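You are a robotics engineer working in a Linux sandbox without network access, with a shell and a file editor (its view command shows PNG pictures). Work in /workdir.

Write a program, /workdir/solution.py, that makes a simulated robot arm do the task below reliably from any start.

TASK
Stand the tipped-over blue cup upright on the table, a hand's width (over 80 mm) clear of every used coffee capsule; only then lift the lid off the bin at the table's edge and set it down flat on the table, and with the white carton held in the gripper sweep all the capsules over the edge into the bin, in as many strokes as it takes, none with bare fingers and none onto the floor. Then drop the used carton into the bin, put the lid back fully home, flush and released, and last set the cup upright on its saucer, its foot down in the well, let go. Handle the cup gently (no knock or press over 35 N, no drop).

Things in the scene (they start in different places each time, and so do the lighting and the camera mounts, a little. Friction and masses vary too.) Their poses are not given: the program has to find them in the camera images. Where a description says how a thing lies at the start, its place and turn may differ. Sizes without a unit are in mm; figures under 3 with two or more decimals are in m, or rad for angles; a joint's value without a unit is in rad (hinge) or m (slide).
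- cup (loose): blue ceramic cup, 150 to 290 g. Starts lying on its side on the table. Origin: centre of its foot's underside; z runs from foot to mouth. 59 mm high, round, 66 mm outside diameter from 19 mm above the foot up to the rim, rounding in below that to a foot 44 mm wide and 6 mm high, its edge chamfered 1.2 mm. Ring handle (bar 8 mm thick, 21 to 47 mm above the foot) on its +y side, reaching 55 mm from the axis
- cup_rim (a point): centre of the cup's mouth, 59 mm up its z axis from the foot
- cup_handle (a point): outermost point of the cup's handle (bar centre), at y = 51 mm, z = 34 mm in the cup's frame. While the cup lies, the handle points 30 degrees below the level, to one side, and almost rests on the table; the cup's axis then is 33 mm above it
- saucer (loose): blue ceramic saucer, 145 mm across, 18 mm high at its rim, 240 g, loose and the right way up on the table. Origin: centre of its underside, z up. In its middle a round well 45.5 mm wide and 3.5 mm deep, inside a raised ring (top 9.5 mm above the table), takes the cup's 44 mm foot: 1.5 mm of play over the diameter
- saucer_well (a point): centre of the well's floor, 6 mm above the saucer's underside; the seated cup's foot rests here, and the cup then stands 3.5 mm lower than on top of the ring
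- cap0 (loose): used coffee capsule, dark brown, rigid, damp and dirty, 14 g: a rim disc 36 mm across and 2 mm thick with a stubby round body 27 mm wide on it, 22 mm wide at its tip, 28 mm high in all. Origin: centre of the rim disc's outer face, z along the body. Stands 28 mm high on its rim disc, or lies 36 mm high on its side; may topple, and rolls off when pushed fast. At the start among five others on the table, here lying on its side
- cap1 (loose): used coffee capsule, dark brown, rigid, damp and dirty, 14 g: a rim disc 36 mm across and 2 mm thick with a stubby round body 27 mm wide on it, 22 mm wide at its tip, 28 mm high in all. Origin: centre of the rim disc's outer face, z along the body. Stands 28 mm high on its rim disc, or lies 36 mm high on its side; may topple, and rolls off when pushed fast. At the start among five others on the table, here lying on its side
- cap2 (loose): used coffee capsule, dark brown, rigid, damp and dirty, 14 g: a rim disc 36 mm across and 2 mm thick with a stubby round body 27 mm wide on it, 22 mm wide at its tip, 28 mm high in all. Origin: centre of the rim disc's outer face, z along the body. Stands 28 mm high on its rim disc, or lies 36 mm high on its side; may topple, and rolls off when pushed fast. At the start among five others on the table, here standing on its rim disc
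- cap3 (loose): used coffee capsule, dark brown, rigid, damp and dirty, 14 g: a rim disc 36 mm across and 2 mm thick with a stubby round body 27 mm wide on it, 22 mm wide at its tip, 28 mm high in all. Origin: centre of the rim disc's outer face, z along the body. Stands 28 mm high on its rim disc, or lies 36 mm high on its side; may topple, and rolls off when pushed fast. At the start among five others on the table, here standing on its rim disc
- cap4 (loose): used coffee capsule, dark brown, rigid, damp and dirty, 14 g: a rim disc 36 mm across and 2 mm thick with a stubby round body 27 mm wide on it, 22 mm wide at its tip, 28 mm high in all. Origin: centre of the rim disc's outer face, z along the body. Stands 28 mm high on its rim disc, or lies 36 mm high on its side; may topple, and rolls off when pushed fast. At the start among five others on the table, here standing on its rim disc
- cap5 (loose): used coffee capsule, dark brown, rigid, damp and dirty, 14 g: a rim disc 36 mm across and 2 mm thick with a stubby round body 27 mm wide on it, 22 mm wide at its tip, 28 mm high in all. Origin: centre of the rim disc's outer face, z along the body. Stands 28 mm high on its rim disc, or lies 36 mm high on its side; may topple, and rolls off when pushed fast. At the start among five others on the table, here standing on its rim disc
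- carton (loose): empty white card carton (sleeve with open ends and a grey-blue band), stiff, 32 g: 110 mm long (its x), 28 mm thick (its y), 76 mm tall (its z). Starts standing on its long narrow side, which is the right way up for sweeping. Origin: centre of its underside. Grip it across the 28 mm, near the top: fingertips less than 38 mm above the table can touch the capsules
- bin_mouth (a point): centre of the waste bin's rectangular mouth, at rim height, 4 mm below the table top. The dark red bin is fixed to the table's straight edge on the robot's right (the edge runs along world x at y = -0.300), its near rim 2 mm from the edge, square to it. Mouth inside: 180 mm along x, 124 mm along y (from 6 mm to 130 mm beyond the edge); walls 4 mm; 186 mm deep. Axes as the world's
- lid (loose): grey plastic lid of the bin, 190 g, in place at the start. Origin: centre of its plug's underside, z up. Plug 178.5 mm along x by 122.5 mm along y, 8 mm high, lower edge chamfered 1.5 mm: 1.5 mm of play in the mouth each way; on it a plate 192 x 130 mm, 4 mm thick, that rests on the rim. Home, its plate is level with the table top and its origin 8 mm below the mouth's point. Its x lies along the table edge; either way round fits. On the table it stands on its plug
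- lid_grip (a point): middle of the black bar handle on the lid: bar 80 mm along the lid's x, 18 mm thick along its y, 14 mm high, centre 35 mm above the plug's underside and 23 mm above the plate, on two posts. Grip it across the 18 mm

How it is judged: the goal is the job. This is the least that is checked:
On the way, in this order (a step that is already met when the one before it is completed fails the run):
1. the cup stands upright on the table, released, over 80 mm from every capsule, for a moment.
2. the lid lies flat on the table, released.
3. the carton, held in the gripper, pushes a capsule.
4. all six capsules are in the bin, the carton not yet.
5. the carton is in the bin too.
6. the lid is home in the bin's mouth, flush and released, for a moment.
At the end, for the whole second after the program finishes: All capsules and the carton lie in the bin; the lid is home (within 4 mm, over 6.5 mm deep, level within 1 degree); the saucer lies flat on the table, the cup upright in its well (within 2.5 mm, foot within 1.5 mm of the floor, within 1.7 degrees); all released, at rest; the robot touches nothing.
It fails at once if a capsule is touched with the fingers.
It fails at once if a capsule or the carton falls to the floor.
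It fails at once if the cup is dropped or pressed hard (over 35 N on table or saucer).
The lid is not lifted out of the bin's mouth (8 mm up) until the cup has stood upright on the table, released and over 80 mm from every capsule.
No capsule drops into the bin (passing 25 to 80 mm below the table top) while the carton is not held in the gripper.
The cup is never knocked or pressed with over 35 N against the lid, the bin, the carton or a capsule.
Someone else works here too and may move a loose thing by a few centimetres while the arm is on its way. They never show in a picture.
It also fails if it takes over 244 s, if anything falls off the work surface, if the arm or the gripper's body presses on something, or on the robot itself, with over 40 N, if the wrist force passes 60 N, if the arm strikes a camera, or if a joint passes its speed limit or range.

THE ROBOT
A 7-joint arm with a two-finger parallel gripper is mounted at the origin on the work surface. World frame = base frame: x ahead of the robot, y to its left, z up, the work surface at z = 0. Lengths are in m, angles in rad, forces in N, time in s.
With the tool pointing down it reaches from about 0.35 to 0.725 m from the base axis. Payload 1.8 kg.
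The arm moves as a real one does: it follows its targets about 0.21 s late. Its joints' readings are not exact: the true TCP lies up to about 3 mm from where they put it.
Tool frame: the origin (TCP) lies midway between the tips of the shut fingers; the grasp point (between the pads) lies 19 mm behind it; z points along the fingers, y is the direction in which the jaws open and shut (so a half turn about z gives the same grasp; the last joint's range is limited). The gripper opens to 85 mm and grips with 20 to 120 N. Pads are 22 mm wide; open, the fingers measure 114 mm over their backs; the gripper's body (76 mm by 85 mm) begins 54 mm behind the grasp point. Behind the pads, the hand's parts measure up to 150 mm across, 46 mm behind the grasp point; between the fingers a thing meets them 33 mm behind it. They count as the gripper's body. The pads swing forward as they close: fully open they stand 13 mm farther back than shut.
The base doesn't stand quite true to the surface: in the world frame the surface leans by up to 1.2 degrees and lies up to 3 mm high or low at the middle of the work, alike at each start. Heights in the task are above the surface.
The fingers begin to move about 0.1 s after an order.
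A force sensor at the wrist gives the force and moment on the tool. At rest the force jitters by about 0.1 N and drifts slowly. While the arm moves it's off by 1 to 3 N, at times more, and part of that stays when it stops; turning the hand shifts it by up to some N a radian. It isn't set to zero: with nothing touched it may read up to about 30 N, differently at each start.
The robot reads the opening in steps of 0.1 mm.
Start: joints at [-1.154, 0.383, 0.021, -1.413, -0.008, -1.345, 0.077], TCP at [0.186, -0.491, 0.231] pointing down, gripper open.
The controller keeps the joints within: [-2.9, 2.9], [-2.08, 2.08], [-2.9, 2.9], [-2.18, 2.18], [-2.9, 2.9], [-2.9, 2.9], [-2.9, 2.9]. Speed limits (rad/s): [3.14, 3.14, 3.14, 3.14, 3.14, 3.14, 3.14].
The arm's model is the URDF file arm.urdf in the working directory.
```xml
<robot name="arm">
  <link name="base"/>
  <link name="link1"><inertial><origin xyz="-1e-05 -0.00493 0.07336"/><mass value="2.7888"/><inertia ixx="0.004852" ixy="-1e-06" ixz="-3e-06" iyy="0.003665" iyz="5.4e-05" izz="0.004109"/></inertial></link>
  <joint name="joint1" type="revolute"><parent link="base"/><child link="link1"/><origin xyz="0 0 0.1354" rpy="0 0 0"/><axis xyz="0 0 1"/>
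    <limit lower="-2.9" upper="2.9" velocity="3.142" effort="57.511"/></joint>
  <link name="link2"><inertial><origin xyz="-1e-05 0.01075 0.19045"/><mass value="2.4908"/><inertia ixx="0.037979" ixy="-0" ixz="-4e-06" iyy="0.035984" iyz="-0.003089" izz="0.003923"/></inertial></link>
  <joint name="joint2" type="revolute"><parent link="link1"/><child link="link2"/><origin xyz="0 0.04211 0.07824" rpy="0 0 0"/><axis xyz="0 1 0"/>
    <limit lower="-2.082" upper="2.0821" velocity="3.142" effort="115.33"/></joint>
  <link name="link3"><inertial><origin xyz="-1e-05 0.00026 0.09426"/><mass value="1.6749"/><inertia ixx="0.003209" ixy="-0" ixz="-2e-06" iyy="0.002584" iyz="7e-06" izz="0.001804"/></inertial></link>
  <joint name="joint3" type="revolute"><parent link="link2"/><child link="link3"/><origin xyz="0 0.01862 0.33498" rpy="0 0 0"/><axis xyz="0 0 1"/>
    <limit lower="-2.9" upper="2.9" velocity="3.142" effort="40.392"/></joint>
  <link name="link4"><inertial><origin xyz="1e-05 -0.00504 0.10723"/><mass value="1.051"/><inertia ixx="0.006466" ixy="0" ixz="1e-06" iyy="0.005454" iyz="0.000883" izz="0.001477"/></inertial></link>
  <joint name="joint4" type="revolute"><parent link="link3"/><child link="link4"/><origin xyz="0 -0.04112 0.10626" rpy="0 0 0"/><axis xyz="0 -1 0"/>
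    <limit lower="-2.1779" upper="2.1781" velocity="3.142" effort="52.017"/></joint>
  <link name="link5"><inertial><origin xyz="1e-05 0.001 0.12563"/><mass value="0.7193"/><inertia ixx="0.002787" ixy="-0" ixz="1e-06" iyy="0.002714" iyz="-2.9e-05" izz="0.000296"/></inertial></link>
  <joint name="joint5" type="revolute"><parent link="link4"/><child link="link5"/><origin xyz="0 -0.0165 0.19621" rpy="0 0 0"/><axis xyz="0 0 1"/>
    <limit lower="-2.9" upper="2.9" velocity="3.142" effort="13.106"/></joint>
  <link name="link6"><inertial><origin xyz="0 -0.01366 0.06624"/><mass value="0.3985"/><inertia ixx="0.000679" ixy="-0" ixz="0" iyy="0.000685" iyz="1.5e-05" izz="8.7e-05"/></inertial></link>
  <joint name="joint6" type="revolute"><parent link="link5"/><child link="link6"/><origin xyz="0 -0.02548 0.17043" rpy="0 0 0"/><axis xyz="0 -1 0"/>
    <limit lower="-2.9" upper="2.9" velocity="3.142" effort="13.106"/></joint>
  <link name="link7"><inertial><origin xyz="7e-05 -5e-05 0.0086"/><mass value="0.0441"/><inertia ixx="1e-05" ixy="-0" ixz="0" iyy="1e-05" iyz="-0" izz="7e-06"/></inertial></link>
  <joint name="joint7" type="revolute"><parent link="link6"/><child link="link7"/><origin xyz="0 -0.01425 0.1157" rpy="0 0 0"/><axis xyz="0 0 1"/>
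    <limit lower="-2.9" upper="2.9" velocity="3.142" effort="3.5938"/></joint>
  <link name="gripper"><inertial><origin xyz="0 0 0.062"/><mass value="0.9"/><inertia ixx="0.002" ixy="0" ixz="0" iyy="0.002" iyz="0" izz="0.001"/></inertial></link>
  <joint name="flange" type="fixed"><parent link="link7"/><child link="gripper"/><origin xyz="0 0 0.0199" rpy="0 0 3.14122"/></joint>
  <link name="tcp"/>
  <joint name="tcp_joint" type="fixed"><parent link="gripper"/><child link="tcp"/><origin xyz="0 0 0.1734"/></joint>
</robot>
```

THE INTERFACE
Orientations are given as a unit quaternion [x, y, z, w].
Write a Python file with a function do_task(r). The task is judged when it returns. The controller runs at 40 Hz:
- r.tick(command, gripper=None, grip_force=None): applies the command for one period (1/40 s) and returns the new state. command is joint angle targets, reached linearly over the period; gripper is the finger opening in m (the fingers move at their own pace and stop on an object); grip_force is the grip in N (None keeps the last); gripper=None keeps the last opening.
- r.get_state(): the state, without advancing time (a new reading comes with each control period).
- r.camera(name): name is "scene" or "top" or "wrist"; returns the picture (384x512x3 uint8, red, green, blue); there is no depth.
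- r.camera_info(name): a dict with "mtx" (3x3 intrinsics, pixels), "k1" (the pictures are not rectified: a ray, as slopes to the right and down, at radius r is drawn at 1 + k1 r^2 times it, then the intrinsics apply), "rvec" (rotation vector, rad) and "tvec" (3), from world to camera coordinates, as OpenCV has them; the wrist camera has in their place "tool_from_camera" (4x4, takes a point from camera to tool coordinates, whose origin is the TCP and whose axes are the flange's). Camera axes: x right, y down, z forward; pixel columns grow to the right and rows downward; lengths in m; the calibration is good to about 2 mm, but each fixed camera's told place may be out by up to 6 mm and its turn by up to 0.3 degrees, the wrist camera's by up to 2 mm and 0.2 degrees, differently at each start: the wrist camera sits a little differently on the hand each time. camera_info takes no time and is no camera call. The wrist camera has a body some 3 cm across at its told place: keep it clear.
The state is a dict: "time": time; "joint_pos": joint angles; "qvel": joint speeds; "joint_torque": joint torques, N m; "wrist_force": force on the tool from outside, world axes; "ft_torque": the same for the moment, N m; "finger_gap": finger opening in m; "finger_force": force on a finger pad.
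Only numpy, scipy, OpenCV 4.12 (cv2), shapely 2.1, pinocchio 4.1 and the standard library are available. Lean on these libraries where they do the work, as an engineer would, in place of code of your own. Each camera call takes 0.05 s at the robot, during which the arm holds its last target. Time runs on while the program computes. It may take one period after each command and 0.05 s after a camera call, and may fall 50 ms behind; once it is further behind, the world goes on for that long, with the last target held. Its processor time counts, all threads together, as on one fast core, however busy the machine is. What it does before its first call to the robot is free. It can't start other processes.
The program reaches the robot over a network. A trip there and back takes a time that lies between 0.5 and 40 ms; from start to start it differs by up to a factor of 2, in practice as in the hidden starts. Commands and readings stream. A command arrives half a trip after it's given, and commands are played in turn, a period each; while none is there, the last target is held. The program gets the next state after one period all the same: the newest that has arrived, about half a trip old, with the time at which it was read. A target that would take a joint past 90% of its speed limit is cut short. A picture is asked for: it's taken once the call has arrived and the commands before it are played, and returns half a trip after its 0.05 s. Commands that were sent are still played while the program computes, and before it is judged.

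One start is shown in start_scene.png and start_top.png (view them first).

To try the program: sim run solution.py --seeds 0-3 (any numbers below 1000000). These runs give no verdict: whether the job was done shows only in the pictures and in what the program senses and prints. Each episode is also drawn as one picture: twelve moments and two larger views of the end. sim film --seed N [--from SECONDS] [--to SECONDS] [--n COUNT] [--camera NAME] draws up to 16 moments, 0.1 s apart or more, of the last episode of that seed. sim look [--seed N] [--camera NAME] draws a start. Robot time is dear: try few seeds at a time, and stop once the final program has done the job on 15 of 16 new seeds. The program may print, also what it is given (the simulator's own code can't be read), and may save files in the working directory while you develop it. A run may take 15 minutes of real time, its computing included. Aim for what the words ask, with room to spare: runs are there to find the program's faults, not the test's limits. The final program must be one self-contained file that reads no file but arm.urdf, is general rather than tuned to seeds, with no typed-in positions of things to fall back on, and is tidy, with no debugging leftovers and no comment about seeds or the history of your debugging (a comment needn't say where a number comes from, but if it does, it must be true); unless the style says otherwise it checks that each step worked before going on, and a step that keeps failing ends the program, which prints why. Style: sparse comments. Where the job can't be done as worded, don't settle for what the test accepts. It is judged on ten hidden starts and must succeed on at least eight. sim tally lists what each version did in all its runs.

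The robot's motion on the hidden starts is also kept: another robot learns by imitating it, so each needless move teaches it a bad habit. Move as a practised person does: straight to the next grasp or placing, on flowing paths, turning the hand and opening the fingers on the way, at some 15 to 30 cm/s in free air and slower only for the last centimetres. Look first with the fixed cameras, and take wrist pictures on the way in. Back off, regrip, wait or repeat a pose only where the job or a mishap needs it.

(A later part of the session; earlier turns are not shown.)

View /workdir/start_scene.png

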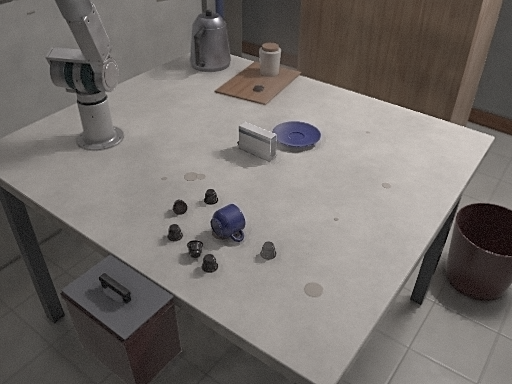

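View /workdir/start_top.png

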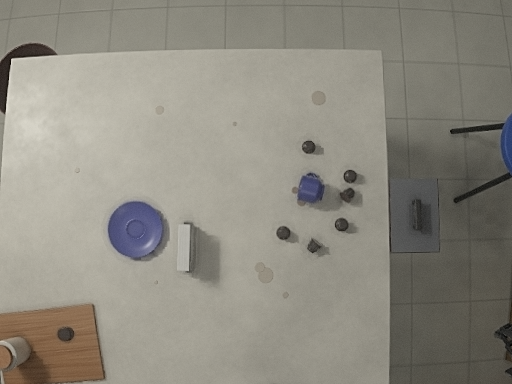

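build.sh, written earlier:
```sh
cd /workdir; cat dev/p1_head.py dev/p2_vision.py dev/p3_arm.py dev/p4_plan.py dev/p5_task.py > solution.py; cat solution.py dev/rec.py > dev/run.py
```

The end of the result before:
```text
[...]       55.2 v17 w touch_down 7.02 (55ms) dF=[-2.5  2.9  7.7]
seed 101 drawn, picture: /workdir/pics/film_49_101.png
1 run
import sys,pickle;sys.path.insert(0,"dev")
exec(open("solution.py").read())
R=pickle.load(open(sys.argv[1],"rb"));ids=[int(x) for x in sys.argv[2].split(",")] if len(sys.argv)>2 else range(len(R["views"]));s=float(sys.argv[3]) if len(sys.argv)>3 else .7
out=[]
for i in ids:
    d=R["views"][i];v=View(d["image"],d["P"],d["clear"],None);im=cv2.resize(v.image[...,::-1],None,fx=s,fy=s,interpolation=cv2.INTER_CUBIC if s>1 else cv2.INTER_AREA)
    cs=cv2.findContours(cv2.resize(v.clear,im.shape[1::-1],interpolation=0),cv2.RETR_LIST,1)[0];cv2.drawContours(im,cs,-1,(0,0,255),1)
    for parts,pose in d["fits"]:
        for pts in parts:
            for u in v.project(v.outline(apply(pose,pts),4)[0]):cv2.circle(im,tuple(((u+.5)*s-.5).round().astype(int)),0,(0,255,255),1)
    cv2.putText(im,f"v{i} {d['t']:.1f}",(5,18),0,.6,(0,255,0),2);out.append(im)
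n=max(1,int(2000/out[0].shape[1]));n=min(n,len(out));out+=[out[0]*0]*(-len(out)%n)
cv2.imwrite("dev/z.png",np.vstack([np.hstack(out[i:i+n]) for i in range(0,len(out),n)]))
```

```bash
cd /workdir; python3 dev/show.py data/run_340.083.pkl 4,5,6,14,15,16,17 1.15
```

View /workdir/dev/z.png

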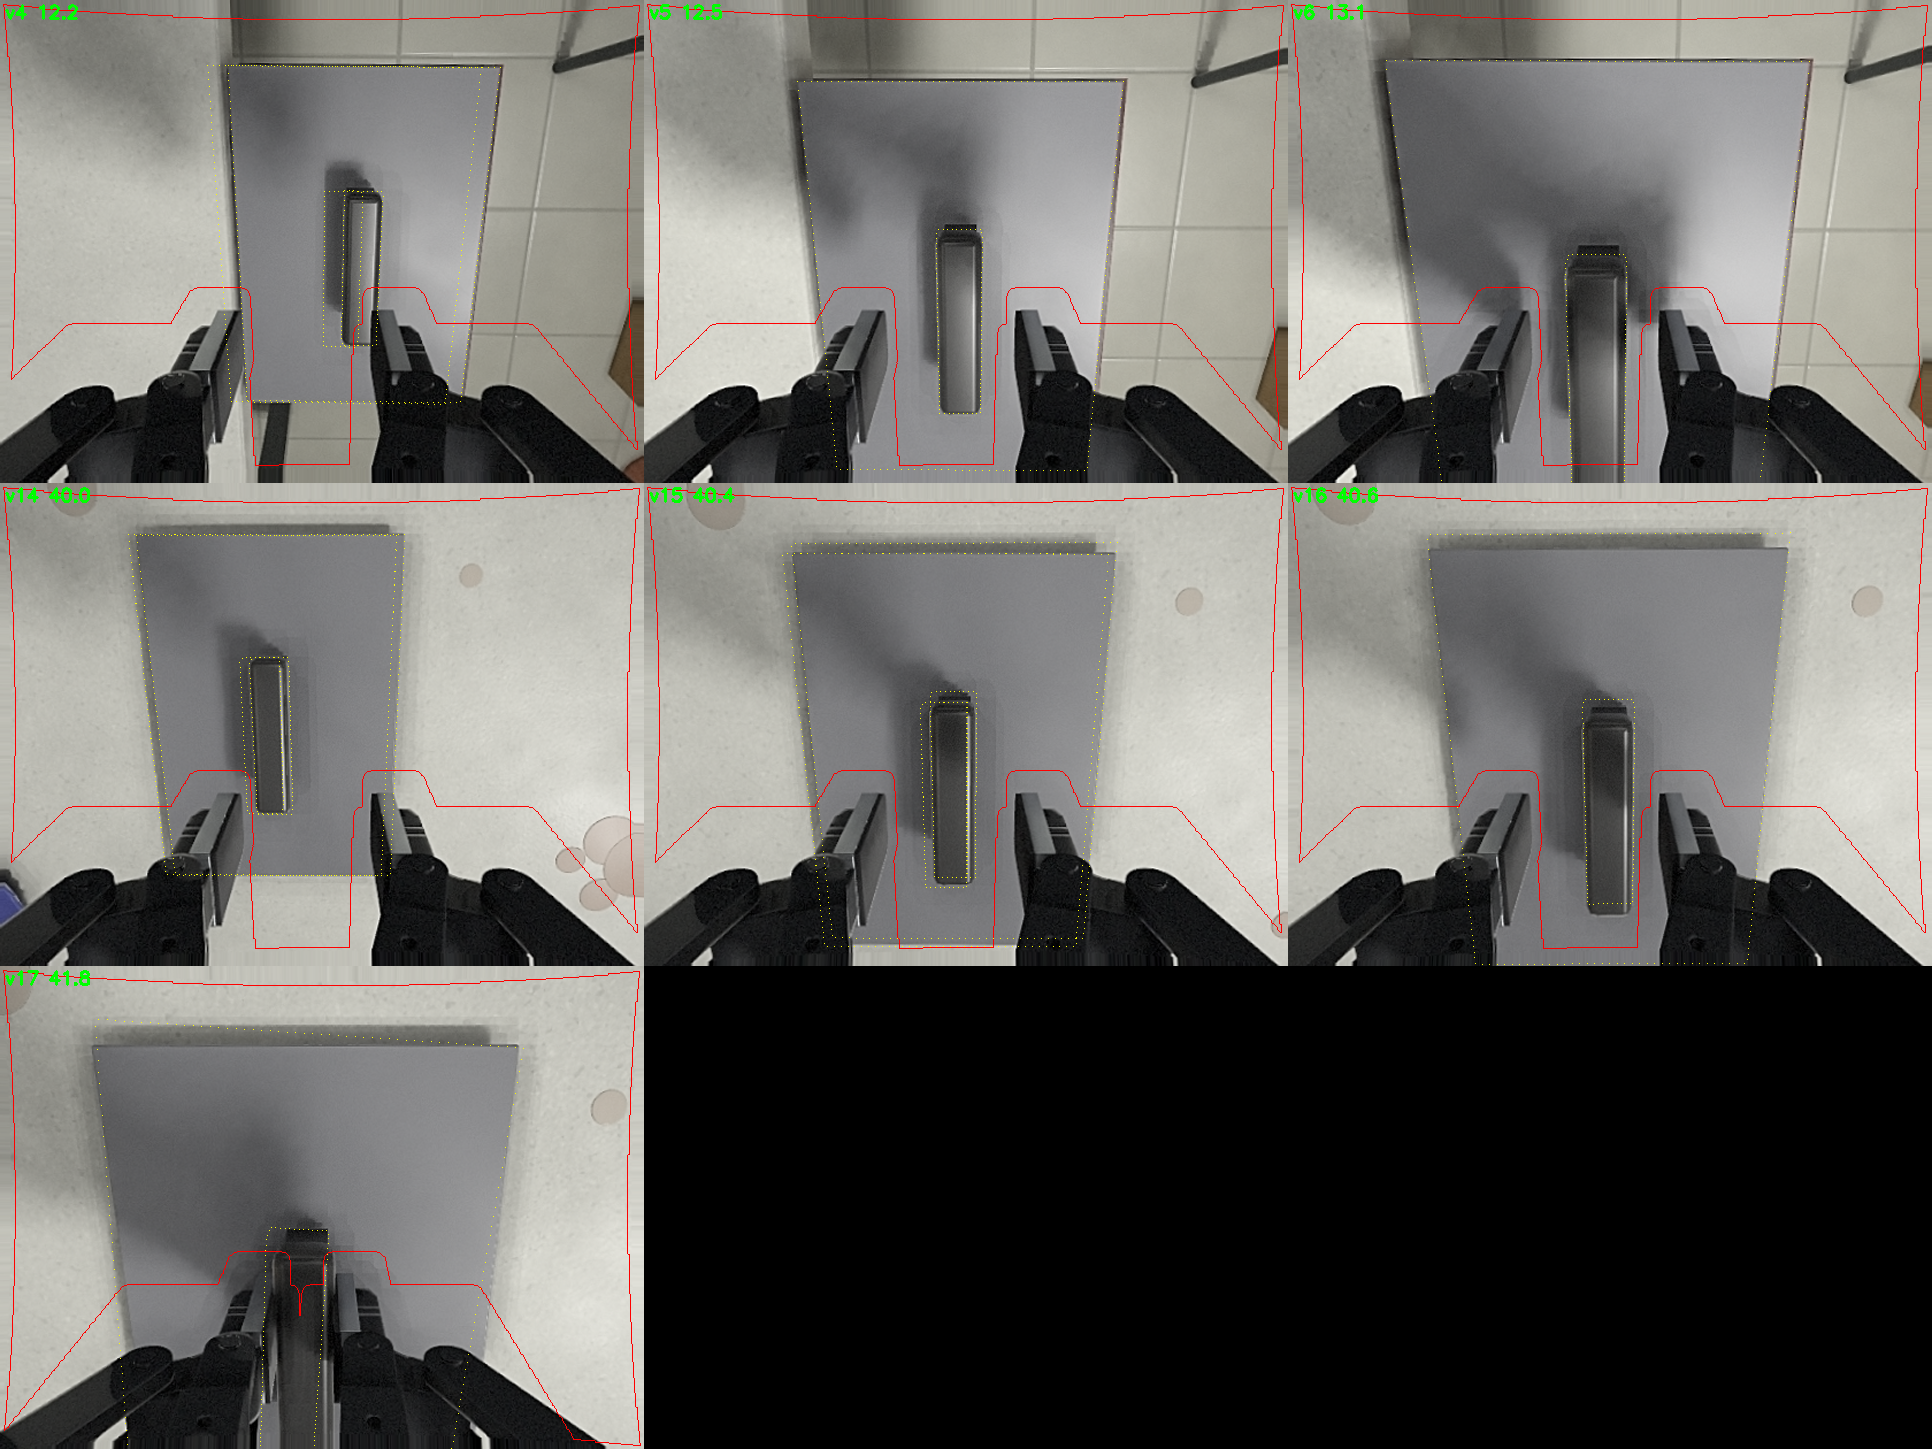

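```bash
cd /workdir; ls data/run_*.pkl | wc -l; cat dev/stress.py; cat > dev/chroma.py <<'E'
import sys,pickle,glob
exec(open("solution.py").read())
out=[]
for f in sorted(glob.glob("data/run_*.pkl")):
    R=pickle.load(open(f,"rb"))
    ids=[i for t,i,e in R["ev"] if e.startswith("measure_in_hand")][:2]
    for i in ids:
        d=R["views"][i];v=View(d["image"],d["P"],d["clear"],None)
        c=v.blue/(v.grey+10);m=np.median(c[100:200,230:330])
        im=np.clip(128+(c-m)*900+60,0,255).astype(np.uint8)
        out.append(np.hstack([cv2.resize(v.image[...,::-1],(240,180),interpolation=cv2.INTER_AREA),cv2.cvtColor(cv2.resize(im,(240,180),interpolation=cv2.INTER_AREA),8)]))
n=4;out+=[out[0]*0]*(-len(out)%n)
cv2.imwrite("dev/z.png",np.vstack([np.hstack(out[i:i+n]) for i in range(0,len(out),n)]))
E
python3 dev/chroma.py
```

View /workdir/dev/z.png

```text
13
import sys,pickle,glob,re,time,collections
exec(open("solution.py").read())
rng=np.random.default_rng(0);stat=collections.defaultdict(collections.Counter);ms=collections.defaultdict(list);tm=collections.defaultdict(list)
for f in sorted(glob.glob("data/run_*.pkl")):
    R=pickle.load(open(f,"rb"))
    for t,i,e in R["ev"]:
        m=re.match(r"(track_carton|track_lid|locate_saucer|locate_cup) \[([^\]]*)\] (\S+)",e)
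        if not m or i<2:continue
        d=R["views"][i];p=np.array(m[2].split(),float)/1e3;ref=flat(*p,np.radians(float(m[3])));n=m[1]
        if d["name"]=="wrist" and np.linalg.norm(d["tool"][:2,3]-p[:2])>.075 and n!="locate_saucer":continue
        clear=d["clear"]
        if d["name"]=="top":
            clear=np.ones_like(clear)
            if n=="track_lid" and rng.random()<.6:continue
        v=View(d["image"],d["P"],clear,d["tool"])
        if n=="locate_cup":
            ref=d["fits"][0][1];fn=track_standing_cup if ref[2,2]>.5 else track_lying_cup
        else:fn={"track_carton":track_carton,"track_lid":track_lid,"locate_saucer":track_saucer}[n]
        key=fn.__name__+" "+d["name"]
        parts={"track_carton":CARTON_PARTS,"track_lid":LID_PARTS,"locate_saucer":SAUCER_PARTS,"locate_cup":CUP_PARTS}[n]
        ms[key].append(fit_outline(v,parts,ref,spans=(4,2.5))[1])
        if ref[1,3]<-.3:RS=(.003,.006,.009,.012,.015)
        else:RS=(0.003,.008,.015,.025,.04)
        for r in RS:
            a=rng.uniform(0,7);g=shift(*ref[:3,3]+[r*np.cos(a),r*np.sin(a),0])@turn(z=rng.uniform(-1,1)*r*8*(ref[1,3]>-.3))@shift(*-ref[:3,3])@ref
            t0=time.time();o=fn(v,g);tm[key].append(time.time()-t0)
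            res="none" if o is None else "ok" if np.linalg.norm((o-ref)[:2,3])<.004 and (np.linalg.norm(rotation_between(o,ref))<.1 or "saucer" in key or "standing" in key) else "WRONG"
            stat[key][res]+=1
            if res!="ok" and len(sys.argv)>1:print(f,i,key,r,res,o is not None and np.round((o-ref)[:3,3]*1e3))
for k in sorted(stat):print(k,dict(stat[k]),"match at truth",np.round(np.percentile(ms[k],[0,10,50]),2),"ms",np.round(np.percentile(tm[k],[10,90])*1e3))
```

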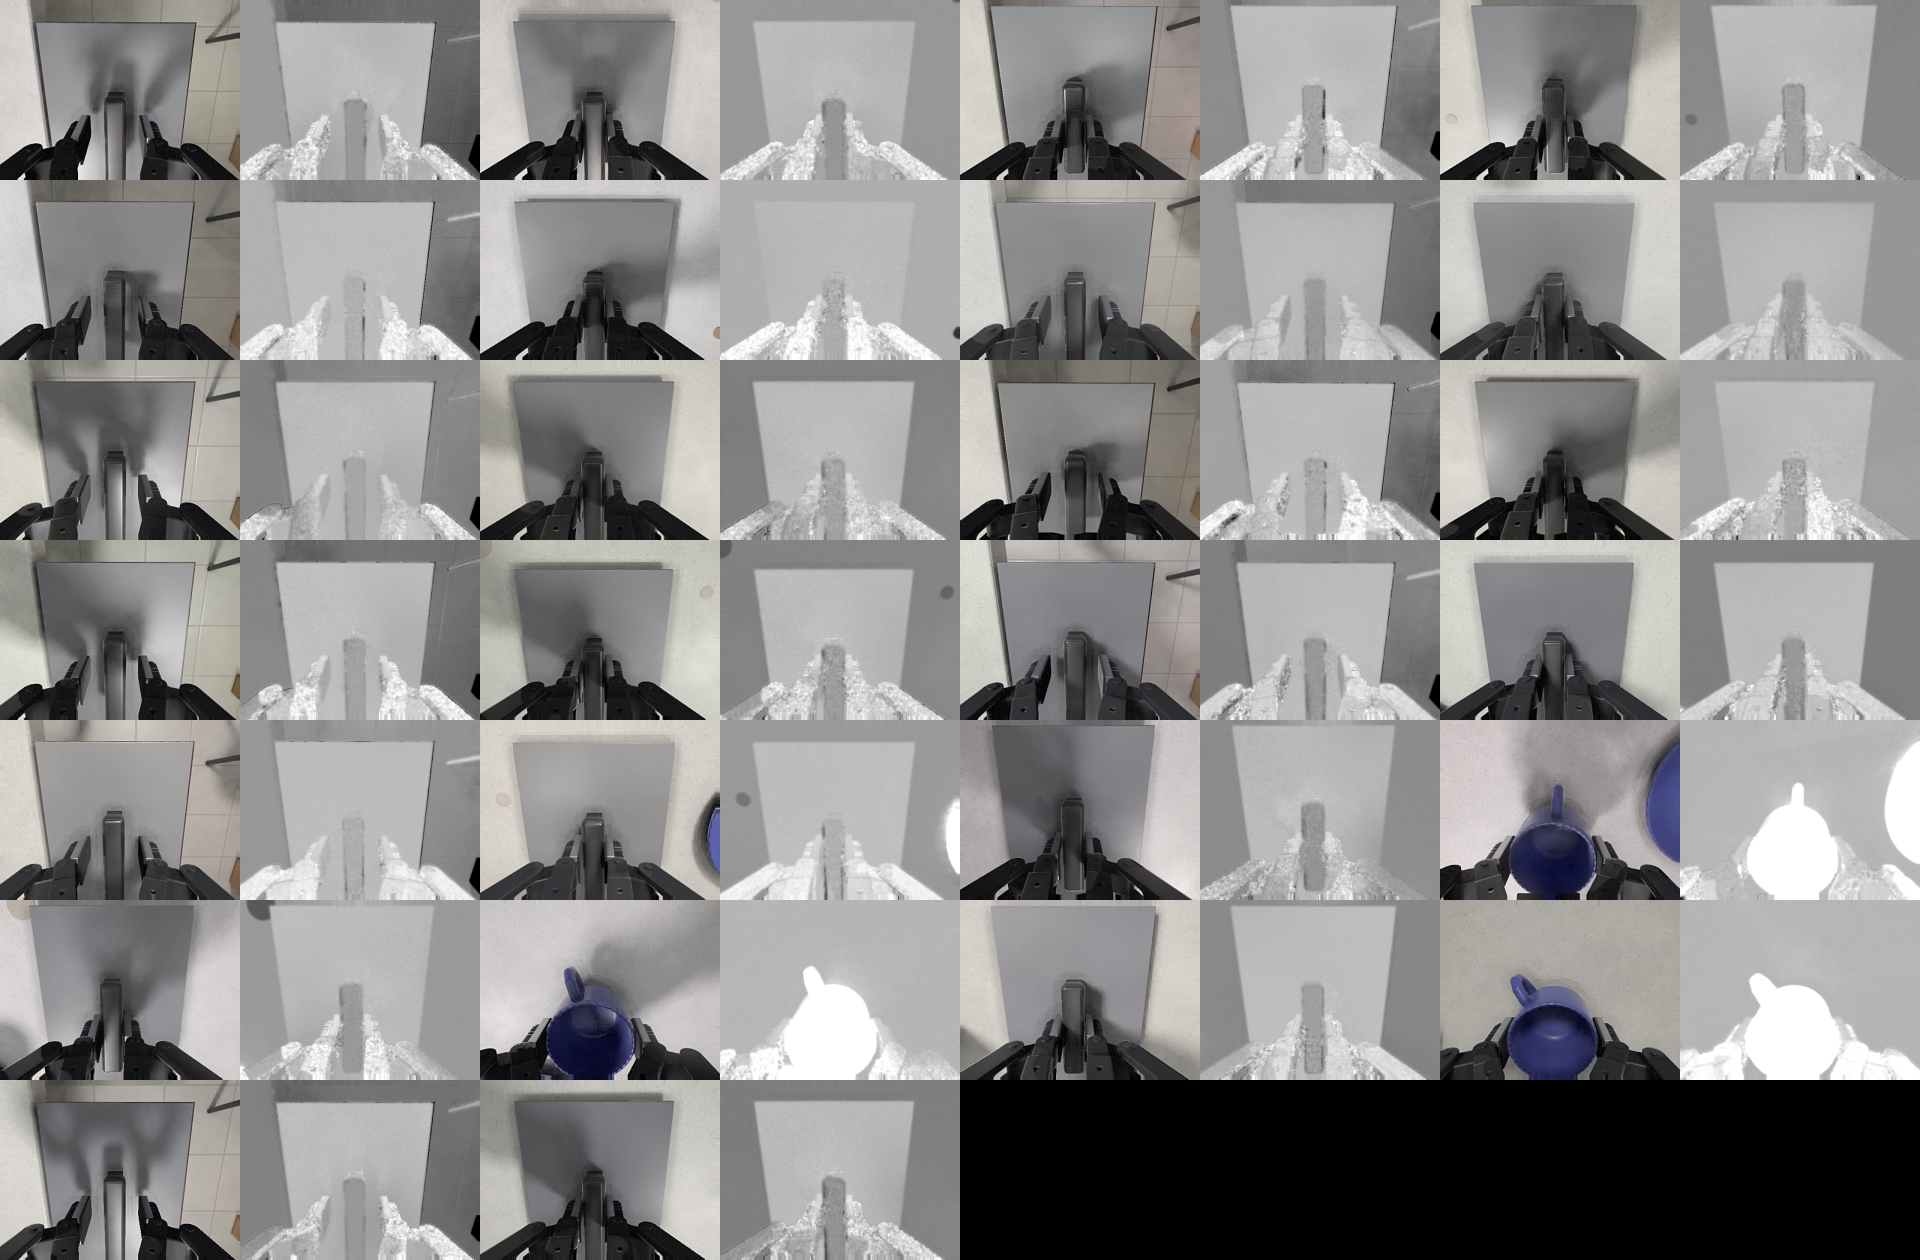

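```bash
cd /workdir; cp solution.py dev/v7.py; cat > dev/chroma2.py <<'E'
import sys,pickle,glob,re
exec(open("solution.py").read())
np.set_printoptions(linewidth=200,precision=1,suppress=True)
View.tint=property(lambda s:cv2.blur(500*s.blue/(s.grey+10),(3,3)))
T=[Part(LID_PLATE,"tint",1)]
for f in sorted(glob.glob("data/run_*.pkl")):
    R=pickle.load(open(f,"rb"));print(f)
    for t,i,e in R["ev"]:
        d=R["views"][i]
        if not(e.startswith("measure_in_hand") and len(d["fits"][0][0])==2):continue
        v=View(d["image"],d["P"],d["clear"],None);ref=d["fits"][-1][1]
        p,m=fit_outline(v,T,ref)
        q,m2=fit_outline(v,LID_PARTS,p,spans=(2.5,2.5))
        pts,n,err,strong,seen=find_edges(v,T[0],p,4)
        o=lambda p:np.r_[(inv(ref)@p)[:3,3]*1e3,np.degrees(yaw_of(inv(ref)@p))]
        print("  ",i,"bin" if ref[1,3]<-.3 else "tab",o(p),round(m,2),"| then grey",o(q),round(m2,2),"sd px",round(np.std(err[strong]),2),"noise",round(float(np.std(v.tint[120:160,250:300]-cv2.blur(v.tint,(9,9))[120:160,250:300])),1),e[-7:])
E
python3 dev/chroma2.py
```

```text
data/run_330.957.pkl
   6 bin [ 0.1  0.4  0.3 -0.2] 1.0 | then grey [-0.  0.  0. -0.] 0.86 sd px 0.18 noise 0.7  m=0.83
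   17 tab [ 0.7 -0.1 -0.5  0. ] 1.0 | then grey [-0.  0.  0. -0.] 0.81 sd px 0.28 noise 0.7  m=0.71
data/run_331.375.pkl
   7 bin [ 0.   0.2  0.3 -0.1] 0.52 | then grey [ 0.  0. -0. -0.] 0.62 sd px 0.17 noise 0.4  m=0.97
   18 tab [-0.  -0.2  0.5 -0.1] 0.52 | then grey [ 0.   0.1  0.1 -0.1] 0.53 sd px 0.27 noise 0.6  m=0.85
data/run_333.036.pkl
   6 bin [ 0.   0.2  0.1 -0.1] 1.0 | then grey [-0. -0.  0.  0.] 0.9 sd px 0.25 noise 0.5  m=0.81
   17 tab [ 0.  0.  0. -0.] 0.0 | then grey [-0.   0.   0.1 -0. ] 0.7 sd px 0.0 noise 0.5  m=0.64
data/run_335.654.pkl
   6 bin [-0.   0.3  0.4 -0.1] 1.0 | then grey [0. 0. 0. 0.] 0.86 sd px 0.2 noise 0.5  m=0.86
   18 tab [-0.1 -0.  -0.6 -0.1] 0.98 | then grey [-0.  0. -0. -0.] 0.74 sd px 0.32 noise 0.5  m=0.74
data/run_336.539.pkl
   6 bin [-0.8  0.3  0.3 -0.1] 1.0 | then grey [-0.9  0.  -0.  -0. ] 0.69 sd px 0.21 noise 0.8 ) m=0.8
   18 tab [ 0.5 -0.1 -0.7  0.1] 1.0 | then grey [-0. -0.  0.  0.] 0.75 sd px 0.4 noise 0.5  m=0.76
data/run_339.768.pkl
   6 bin [ 0.   0.3  0.2 -0.2] 1.0 | then grey [ 0.  0. -0.  0.] 0.88 sd px 0.2 noise 0.4  m=0.82
   17 tab [ 0.4  0.   0.2 -0.2] 0.91 | then grey [ 0.3 -0.3  0.1  0.3] 0.7 sd px 0.6 noise 0.6  m=0.72
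data/run_340.083.pkl
   6 bin [-0.   0.2  0.6 -0. ] 1.0 | then grey [ 0.  0.  0. -0.] 0.9 sd px 0.25 noise 0.5 ) m=0.9
   17 tab [-3.1 -4.7  0.4  3.7] 1.0 | then grey [-3.7 -4.9  0.9  3.8] 0.68 sd px 0.33 noise 0.6  m=0.33
data/run_340.762.pkl
   6 bin [-0.1  0.2  0.5 -0.1] 1.0 | then grey [ 0.  0.  0. -0.] 0.86 sd px 0.24 noise 0.5  m=0.81
   18 tab [-0.3 -0.5  0.4  0. ] 1.0 | then grey [-0.  -0.6  1.1  0. ] 0.72 sd px 0.14 noise 0.6  m=0.76
data/run_340.855.pkl
   6 bin [-0.   0.1  0.3  0. ] 1.0 | then grey [-0. -0.  0.  0.] 0.84 sd px 0.22 noise 0.5  m=0.84
   17 tab [ 0.2 -0.2 -1.1  0.2] 1.0 | then grey [ 0.  -0.3 -0.9 -0. ] 0.68 sd px 0.34 noise 0.4  m=0.72
data/run_340.933.pkl
   15 tab [ 0.  -0.2 -0.2  0.2] 0.52 | then grey [ 0.1 -0.2  0.1  0.2] 0.61 sd px 0.29 noise 0.7  m=0.36
data/run_346.821.pkl
   15 tab [-0.   0.  -0.4  0. ] 0.52 | then grey [-0. -0. -0.  0.] 0.6 sd px 0.27 noise 0.7  m=0.33
data/run_347.086.pkl
   17 tab [ 0.  -0.2  0.2  0. ] 0.51 | then grey [ 0. -0. -0.  0.] 0.61 sd px 0.31 noise 0.4  m=0.33
data/run_350.353.pkl
   6 bin [-0.8  0.2  0.4 -0.1] 1.0 | then grey [-0.8  0.   0.1 -0. ] 0.7 sd px 0.26 noise 0.8 ) m=0.8
   18 tab [ 0.6  0.1 -0.6 -0.1] 1.0 | then grey [-0. -0.  0. -0.] 0.77 sd px 0.34 noise 0.7  m=0.76
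```

```bash
cd /workdir; cat > dev/chroma3.py <<'E'
import sys,pickle,glob,re
exec(open("solution.py").read())
np.set_printoptions(linewidth=220,precision=1,suppress=True)
for f in sorted(glob.glob("data/run_*.pkl")):
    R=pickle.load(open(f,"rb"));print(f)
    for t,i,e in R["ev"]:
        d=R["views"][i]
        if not(e.startswith("measure_in_hand") and len(d["fits"][0][0])==2):continue
        v=View(d["image"],d["P"],d["clear"],None);ref=d["fits"][-1][1]
        if ref[1,3]<-.3:continue
        pts,n=v.outline(apply(ref,LID_PLATE));off=np.arange(-8,9,2.)
        s=(v.project(pts)[:,None]+off[:,None]*n[:,None]).astype(np.float32);seen=cv2.remap(v.clear,s,None,0).all(1)
        g=lambda c:cv2.remap(c,s,None,1)[seen].mean(0)
        print("  tint",g(500*v.blue/(v.grey+10)),"rgb in",[round(g(c)[0]) for c in v.rgb],"out",[round(g(c)[-1]) for c in v.rgb])
E
python3 dev/chroma3.py
```

```text
data/run_330.957.pkl
  tint [  8.7   8.6   8.2   6.2   1.5  -4.4  -8.3  -9.8 -10.1] rgb in [126, 127, 129] out [160, 157, 155]
data/run_331.375.pkl
  tint [  5.    4.7   4.5   1.9  -5.3 -14.7 -20.9 -22.4 -22.9] rgb in [135, 136, 137] out [172, 170, 163]
data/run_333.036.pkl
  tint [-0.1 -0.2 -0.2 -0.6 -2.2 -4.4 -5.8 -6.7 -6.8] rgb in [137, 136, 137] out [142, 141, 139]
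data/run_335.654.pkl
  tint [  5.    4.9   4.2   1.5  -4.   -8.   -9.9 -10.4 -10.5] rgb in [143, 144, 145] out [186, 184, 181]
data/run_336.539.pkl
  tint [  3.4   3.1   2.4  -1.2  -9.3 -19.2 -25.1 -27.8 -28.3] rgb in [124, 124, 125] out [143, 142, 134]
data/run_339.768.pkl
  tint [ -4.9  -4.7  -5.2  -6.  -10.3 -16.1 -19.3 -20.5 -20.6] rgb in [131, 130, 129] out [133, 131, 126]
data/run_340.083.pkl
  tint [ -3.1  -5.6  -8.5 -11.4 -14.4 -17.2 -19.2 -20.6 -21.5] rgb in [121, 121, 120] out [158, 158, 151]
data/run_340.762.pkl
  tint [ 15.3  15.   14.1   9.1  -1.  -10.7 -16.1 -17.4 -17.6] rgb in [131, 131, 135] out [186, 185, 178]
data/run_340.855.pkl
  tint [ -3.5  -3.5  -4.3  -7.5 -14.2 -19.8 -22.9 -23.5 -23.6] rgb in [159, 156, 156] out [189, 184, 177]
data/run_340.933.pkl
  tint [13.  12.5 11.8  8.6  0.2 -6.6 -9.  -9.6 -9.6] rgb in [117, 116, 120] out [164, 158, 158]
data/run_346.821.pkl
  tint [11.5 11.5 10.8  7.7  0.6 -4.5 -6.4 -7.  -7.1] rgb in [133, 133, 137] out [180, 177, 176]
data/run_347.086.pkl
  tint [  8.1   8.1   7.5   3.6  -5.2 -16.3 -20.7 -22.2 -22.5] rgb in [152, 150, 154] out [163, 160, 154]
data/run_350.353.pkl
  tint [ 13.6  13.5  12.8   9.    1.   -9.1 -16.  -18.1 -18.3] rgb in [112, 113, 116] out [134, 132, 128]
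```

```bash
cd /workdir; python3 - <<'E'
import sys;sys.path.insert(0,"dev");from ed import *
sub("dev/p2_vision.py",('''    @cached_property
    def blue_mask(self):''','''    @cached_property
    def tint(self):
        """Blueness per brightness: faint and blurred, but blind to shadows."""
        return cv2.blur(1200 * self.blue / (self.grey + 10), (3, 3))

    @cached_property
    def blue_mask(self):'''),
('LID_PARTS = [Part(LID_PLATE, "grey", 0), Part(LID_BAR, "grey", -1)]','LID_PARTS = [Part(LID_PLATE, "grey", 0), Part(LID_PLATE, "tint", 1), Part(LID_BAR, "grey", -1)]'))
sub("dev/stress.py",('''        key=fn.__name__''','''        if n=="track_lid" and d["name"]=="wrist":ref=fit_outline(v,[LID_PARTS[1]],ref)[0]
        key=fn.__name__'''),("if not m or i<2:continue","if not m or i<2 or m[1]!='track_lid':continue"))
E
sh dev/build.sh; python3 dev/stress.py v | tail -40
cat > dev/home.py <<'E'
import pickle,glob
src=open("dev/offline.py").read().split("for k in")[0]
A={};exec(src,A);B={};exec(src.replace("solution.py","dev/v7.py"),B)
o=[]
for k in range(30):
    d=pickle.load(open(f"data/start{k}.pkl","rb"));r=[]
    for G in(A,B):
        a=G["Arm"](G["Fake"](d));top=a.look("top");e=G["edge_error"](top);top.projection=top.projection@G["shift"](y=e)
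        h=G["find_lid_on_bin"](top);r+=[h[0,3]*1e3,G["outline_match"](top,G["LID_PARTS"],h)]
    o.append(f"{r[0]-r[2]:.1f}/{r[1]:.2f}/{r[3]:.2f}")
print(*o)
E
python3 dev/home.py
```

```text
data/run_336.539.pkl 17 track_lid wrist 0.015 WRONG [ 4. -2.  0.]
data/run_340.083.pkl 4 track_lid wrist 0.015 none False
track_lid top {'ok': 80} match at truth [0.6  0.75 0.91] ms [16. 95.]
track_lid wrist {'ok': 233, 'WRONG': 1, 'none': 1} match at truth [0.74 0.92 0.95] ms [ 21. 121.]
-0.9/0.73/0.71 -0.1/0.97/0.99 0.3/0.85/0.93 0.1/0.90/1.00 -0.4/0.80/0.78 0.1/0.95/1.00 -0.5/0.90/0.94 1.5/0.88/0.86 0.2/0.82/0.88 0.2/0.95/1.00 -0.2/0.90/0.97 0.2/0.74/0.80 0.0/0.74/0.76 -0.1/0.81/0.86 0.3/0.73/0.74 0.0/0.89/0.95 0.5/0.78/0.82 -0.5/0.85/0.94 0.1/0.81/0.87 0.1/0.64/0.61 0.5/0.84/0.94 -0.2/0.83/0.96 0.3/0.80/0.86 0.4/0.85/0.84 -0.2/0.93/0.96 -0.0/0.76/0.89 0.2/0.71/0.70 0.1/0.83/0.81 0.2/0.78/0.84 0.3/0.84/0.94
```

```bash
cd /workdir; python3 - <<'E'
import pickle,glob
for f in sorted(glob.glob("data/run_*.pkl")):
    R=pickle.load(open(f,"rb"));print([e[16:] for t,i,e in R["ev"] if e.startswith("measure_in")][-1:], [e.split()[1] for t,i,e in R["ev"] if e.startswith("touch")])
import sys;sys.path.insert(0,"dev");from ed import *
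cut("dev/p5_task.py",'''        hand = hand_down(0, 0, 0, 0)
        held = hand''','''                break
            lead = []
        else:
            raise Failure("the lid does not''','''@@''')
E
grep -n -B6 -A12 "@@" dev/p5_task.py
```

```text
['[-0.1  0.3 24.7] 55.7 (16ms) m=0.91'] ['2.14', '0.79', '-0.24', '-0.04']
['[-0.7  0.5 24.7] 68.0 (28ms) m=0.71'] ['1.30', '0.52', '-0.28', '-0.09']
['[-0.2 -0.1 24.8] 55.7 (16ms) m=0.91'] ['1.54', '0.81', '-0.27', '-0.04']
['[-0.2  0.2 24.7] 124.5 (16ms) m=0.84'] ['0.18', '0.75', '-0.27', '-0.14']
['[-1.1  0.3 24.9] 74.3 (16ms) m=0.62'] ['-0.34', '0.83', '-0.23', '-0.03']
['[-0.2  0.1 24.7] -55.5 (16ms) m=0.75'] ['-0.16', '0.82', '-0.26', '0.01']
['[-13.9  -4.4  20.7] 3.6 (27ms) m=0.33'] ['1.60', '0.78', '7.20', '7.42', '7.02', '7.06', '7.29', '7.11', '7.02']
['[-0.3  0.2 24.7] -55.5 (20ms) m=0.91'] ['-0.15', '0.77', '-0.27', '0.02']
['[ 0.1 -0.1 24.8] 86.1 (24ms) m=0.89'] ['2.89', '0.70', '-0.11', '0.05']
['[-0.3 -0.2 24.9] 94.5 (20ms) m=0.72'] ['0.26', '0.80', '5.03', '3.79', '-0.30', '0.14']
['[-0.4 -1.5 25.1] 70.6 (20ms) m=0.7'] ['1.11', '1.31', '-0.28', '-0.02']
['[-0.2 -0.3 24.8] 55.7 (20ms) m=0.91'] ['0.50', '0.99', '-0.26', '-0.04']
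['[-0.2  0.4 24.7] -55.4 (16ms) m=0.89'] ['2.51', '0.75', '-0.27', '-0.07']
280-                return
281-        raise Failure("the carton does not drop into the bin")
282-
283-    def close_bin(self):
284-        arm = self.arm
285-        self.pick("lid", track_lid, lid_grasp, BAR_W, LID_OPENING, 50, 0.032, self.rise())
286:@@                break
287-            lead = []
288-        else:
289-            raise Failure("the lid does not go home")
290-        self.lid = self.home
291-        arm.start_release(FULLY_OPEN)
292-        self.update(arm.look("top"), cup=track_standing_cup, saucer=track_saucer)
293-        arm.finish_release(BAR_W)
294-
295-    def seat_cup(self):
296-        arm = self.arm
297-        self.pick("cup", track_standing_cup, standing_grasp, 2 * CUP_R, FULLY_OPEN, 26, 0.04, self.rise())
298-        in_hand = measure_in_hand(arm.look("wrist", masked=False), at_height(self.cup, 0), CUP_PARTS, 1e-4)
```

```bash
cd /workdir; python3 - <<'E'
import sys;sys.path.insert(0,"dev");from ed import *
sub("dev/p5_task.py",('''@@                break
            lead = []
''','''        in_hand = inv(arm.pose) @ at_height(self.lid, 0)
        hand = hand_down(0, 0, 0, 0)

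        def goal():
            held = hand @ in_hand
            home = flat(*self.home[:3, 3], nearest_turn(yaw_of(self.home), yaw_of(held)))
            return home @ inv(levelled(held, held[2, 3])) @ hand

        arm.plan(*self.carry_over(goal(), LID_GRIP_Z, 0.115, ("cup",)), Way(raised(goal(), 0.04), APPROACH))
        arm.run()
        view = arm.look("wrist")  # over the bin no shadow borders the plate
        in_hand = measure_in_hand(view, view.tool @ in_hand, LID_PARTS, 0.2)
        for miss in [(0, 0), (0.002, 0), (-0.002, 0), (0, 0.002), (0, -0.002), (0.004, 0), (-0.004, 0)]:
            if arm.touch_down([], shift(*miss) @ goal(), 0.011, 10.0) < 0.0012:
                break
'''),('''    seen = inv(view.tool) @ fit_outline(view, parts, thing, 0.002, yaw_sigma)[0]
    seen[2, 3] = expected[2, 3]
    return seen if distance(seen, expected) < 0.006 else expected''','''    pose, match = fit_outline(view, parts, thing, 0.002, yaw_sigma)
    seen = inv(view.tool) @ pose
    seen[2, 3] = expected[2, 3]
    return seen if match > 0.45 and distance(seen, expected) < 0.008 else expected'''))
E
sh dev/build.sh; sim run dev/run.py --seeds 101,14 | cut -c1-150 | grep -v "finish_grip True\|t track_lid\|choose_lid\|locate_saucer"
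```

View /workdir/pics/film_48_103.png

```text
seed 101: ran (56.33 s, 0.12 s of it while the program computed)
  peaks (forces smoothed over 0.04 s; joint_speed as a share of its limit): {'wrist_N': 11.83, 'joint_speed': 0.45}
  printed:
    data/run_340.083.pkl
       0.0 v1 s locate_cup [565.9 -34.3  32.9] 0.4 (196ms) m=0.87
       0.0 v1 s find_carton [471.5 232.5  -0. ] 6.1 (244ms) m=0.8
       0.0 v1 s find_lid_on_bin [ 491.7 -368.   -12. ] 0.0 (40ms) m=0.69
       0.0 v1 s find_capsules 512,-106L/35 468,-50L/35 642,-106/35 690,16/35 572,-108/36 462,22/37 (36ms) 
       2.9 v2 w locate_cup [563.9 -33.2  31.8] -1.1 (44ms) m=0.9
       3.2 v3 w locate_cup [564.2 -33.4  30.6] -0.9 (48ms) m=0.92
       4.0 v3 w plan_standing [400. 340.   0.] 46.1 (151ms) 
       8.4 v3 w touch_down 1.60 (254ms) dF=[ 2.  -0.   4.4]
      12.1 v4 w track_lid [ 486.5 -367.6  -13. ] -0.2 (79ms) m=0.54
      12.5 v5 w track_lid [ 486.4 -368.2  -12.8] -0.2 (33ms) m=0.95
      13.1 v6 w measure_in_hand [-12.2   1.   24. ] 0.1 (39ms) m=0.94
      13.1 v7 t locate_cup [395.  337.3  -0. ] 46.1 (47ms) m=0.87
      13.1 v7 t track_carton [466.4 232.4  -0.2] 6.4 (51ms) m=0.8
      13.1 v7 t find_capsules 637,-106/34 463,-50L/35 507,-106L/35 567,-110/36 685,16/36 457,20/37 (44ms) 
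      17.5 v7 t touch_down 0.79 (349ms) dF=[0.1 0.6 4.9]
      19.3 v8 w track_carton [468.5 233.6  -0.4] 5.9 (9ms) m=1.0
      19.6 v9 w track_carton [468.6 233.4  -0.1] 5.7 (16ms) m=0.98
      20.2 v10 t find_capsules 465,-50L/35 507,-106L/35 637,-106/35 685,16/36 567,-110/36 457,20/37 (45ms) 
      20.6 v10 t plan_stroke h=-30 [694.3  47.4] [ 472.3 -337.1] [4, 3, 2] (51ms) 
      27.5 v11 t find_capsules 463,-50L/35 507,-106L/35 457,20/37 (34ms) 
      27.5 v11 t plan_stroke h=0 [474.7  52. ] [ 474.7 -312. ] [2, 0, 1] (24ms) 
      36.0 v12 t find_capsules [] (33ms) 
      40.0 v14 w track_lid [660.4 201.   -2.5] 0.2 (24ms) m=0.93
      40.3 v15 w track_lid [660.1 199.8  -1.1] 0.1 (28ms) m=0.95
      43.9 v16 w measure_in_hand [-12.1   0.1  20.6] -0.1 (36ms) m=0.85
      45.8 v16 w touch_down -0.25 (145ms) dF=[-1.   2.   9.4]
      45.8 v17 t locate_cup [394.9 337.3  -0. ] 46.1 (39ms) m=0.87
      49.5 v18 w locate_cup [397.3 339.1   0.2] 46.1 (35ms) m=0.86
      49.8 v19 w locate_cup [397.4 339.3   0.3] 46.1 (35ms) m=0.9
      50.9 v20 w measure_in_hand [-0.1 -0.  24.7] -55.5 (24ms) m=0.94
      53.9 v22 w touch_down 0.02 (103ms) dF=[-0.2 -0.   5. ]
seed 14: ran (54.1 s, 0.11 s of it while the program computed)
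  peaks (forces smoothed over 0.04 s; joint_speed as a share of its limit): {'wrist_N': 13.19, 'joint_speed': 0.53}
  printed:
    data/run_335.654.pkl
       0.0 v1 s locate_cup [ 567.8 -129.8   33. ] 5.5 (202ms) m=0.92
       0.0 v1 s find_carton [442.2 246.6  -0. ] -1.9 (249ms) m=1.0
       0.0 v1 s find_lid_on_bin [ 483.3 -368.   -12. ] 0.0 (39ms) m=0.79
       0.0 v1 s find_capsules 444,-72/33 454,-142/33 492,-216L/34 570,-188/34 640,-200L/36 682,-76L/37 522,-88L/66 (36ms) 
       2.6 v2 w locate_cup [ 570.5 -128.6   30.4] 9.2 (46ms) m=0.94
       3.0 v3 w locate_cup [ 569.8 -128.8   31.2] 9.3 (44ms) m=0.96
       3.8 v3 w plan_standing [655. 115.   0.] -68.7 (160ms) 
       7.3 v3 w touch_down 0.69 (263ms) dF=[-1.  -0.2  4.4]
      10.2 v4 w track_lid [ 481.  -367.9  -12.7] -0.3 (45ms) m=0.96
      10.6 v5 w track_lid [ 481.1 -368.4  -13.1] -0.3 (34ms) m=0.94
      11.1 v6 w measure_in_hand [-12.1   0.9  24.2] 0.0 (39ms) m=0.92
      11.1 v7 t locate_cup [652.8 118.6  -0. ] -68.7 (53ms) m=0.85
      11.1 v7 t track_carton [440.1 246.1  -0. ] -2.2 (8ms) m=1.0
      11.1 v7 t find_capsules 441,-72/33 451,-142/33 489,-216L/34 567,-188/34 637,-200L/36 679,-76L/37 (46ms) 
      15.5 v7 t touch_down 0.77 (333ms) dF=[-0.3  0.   5.7]
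      17.1 v8 w track_carton [442.9 246.8   0.1] -2.2 (13ms) m=0.96
      17.4 v9 w track_carton [442.7 245.9  -0.3] -2.1 (14ms) m=0.98
      18.0 v10 t find_capsules 489,-216L/34 451,-142/34 441,-72/34 567,-188/35 637,-200L/37 679,-76L/38 (47ms) 
      18.4 v10 t plan_stroke h=0 [465.3 -40. ] [ 465.3 -312. ] [2, 1, 0] (52ms) 
      25.1 v11 t find_capsules 567,-188/34 637,-200/36 679,-76L/38 (39ms) 
      25.1 v11 t plan_stroke h=-45 [714.6 -66.1] [ 432.6 -348.1] [0, 2, 1] (34ms) 
      33.9 v12 t find_capsules [] (31ms) 
      37.7 v14 w track_lid [480.2 101.1  -2.2] -0.1 (28ms) m=0.97
      38.0 v15 w track_lid [480.3  99.7  -1.1] -0.0 (31ms) m=0.93
      41.5 v16 w measure_in_hand [-12.    0.2  20.5] -0.0 (36ms) m=0.85
      43.5 v16 w touch_down -0.28 (159ms) dF=[-1.5  2.6  9.8]
      43.5 v17 t locate_cup [652.9 118.6  -0. ] -68.7 (38ms) m=0.85
      46.4 v18 w locate_cup [655.3 117.1   0.5] -68.7 (28ms) m=0.88
      46.7 v19 w locate_cup [655.6 117.4  -0.6] -68.7 (36ms) m=0.87
      47.8 v20 w measure_in_hand [-0.3  0.2 24.8] 78.9 (15ms) m=0.89
      51.6 v22 w touch_down -0.14 (102ms) dF=[-1.1 -0.4  5.4]
seed 14 drawn, picture: /workdir/pics/film_51_14.png
seed 101 drawn, picture: /workdir/pics/film_51_101.png
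2 run
```

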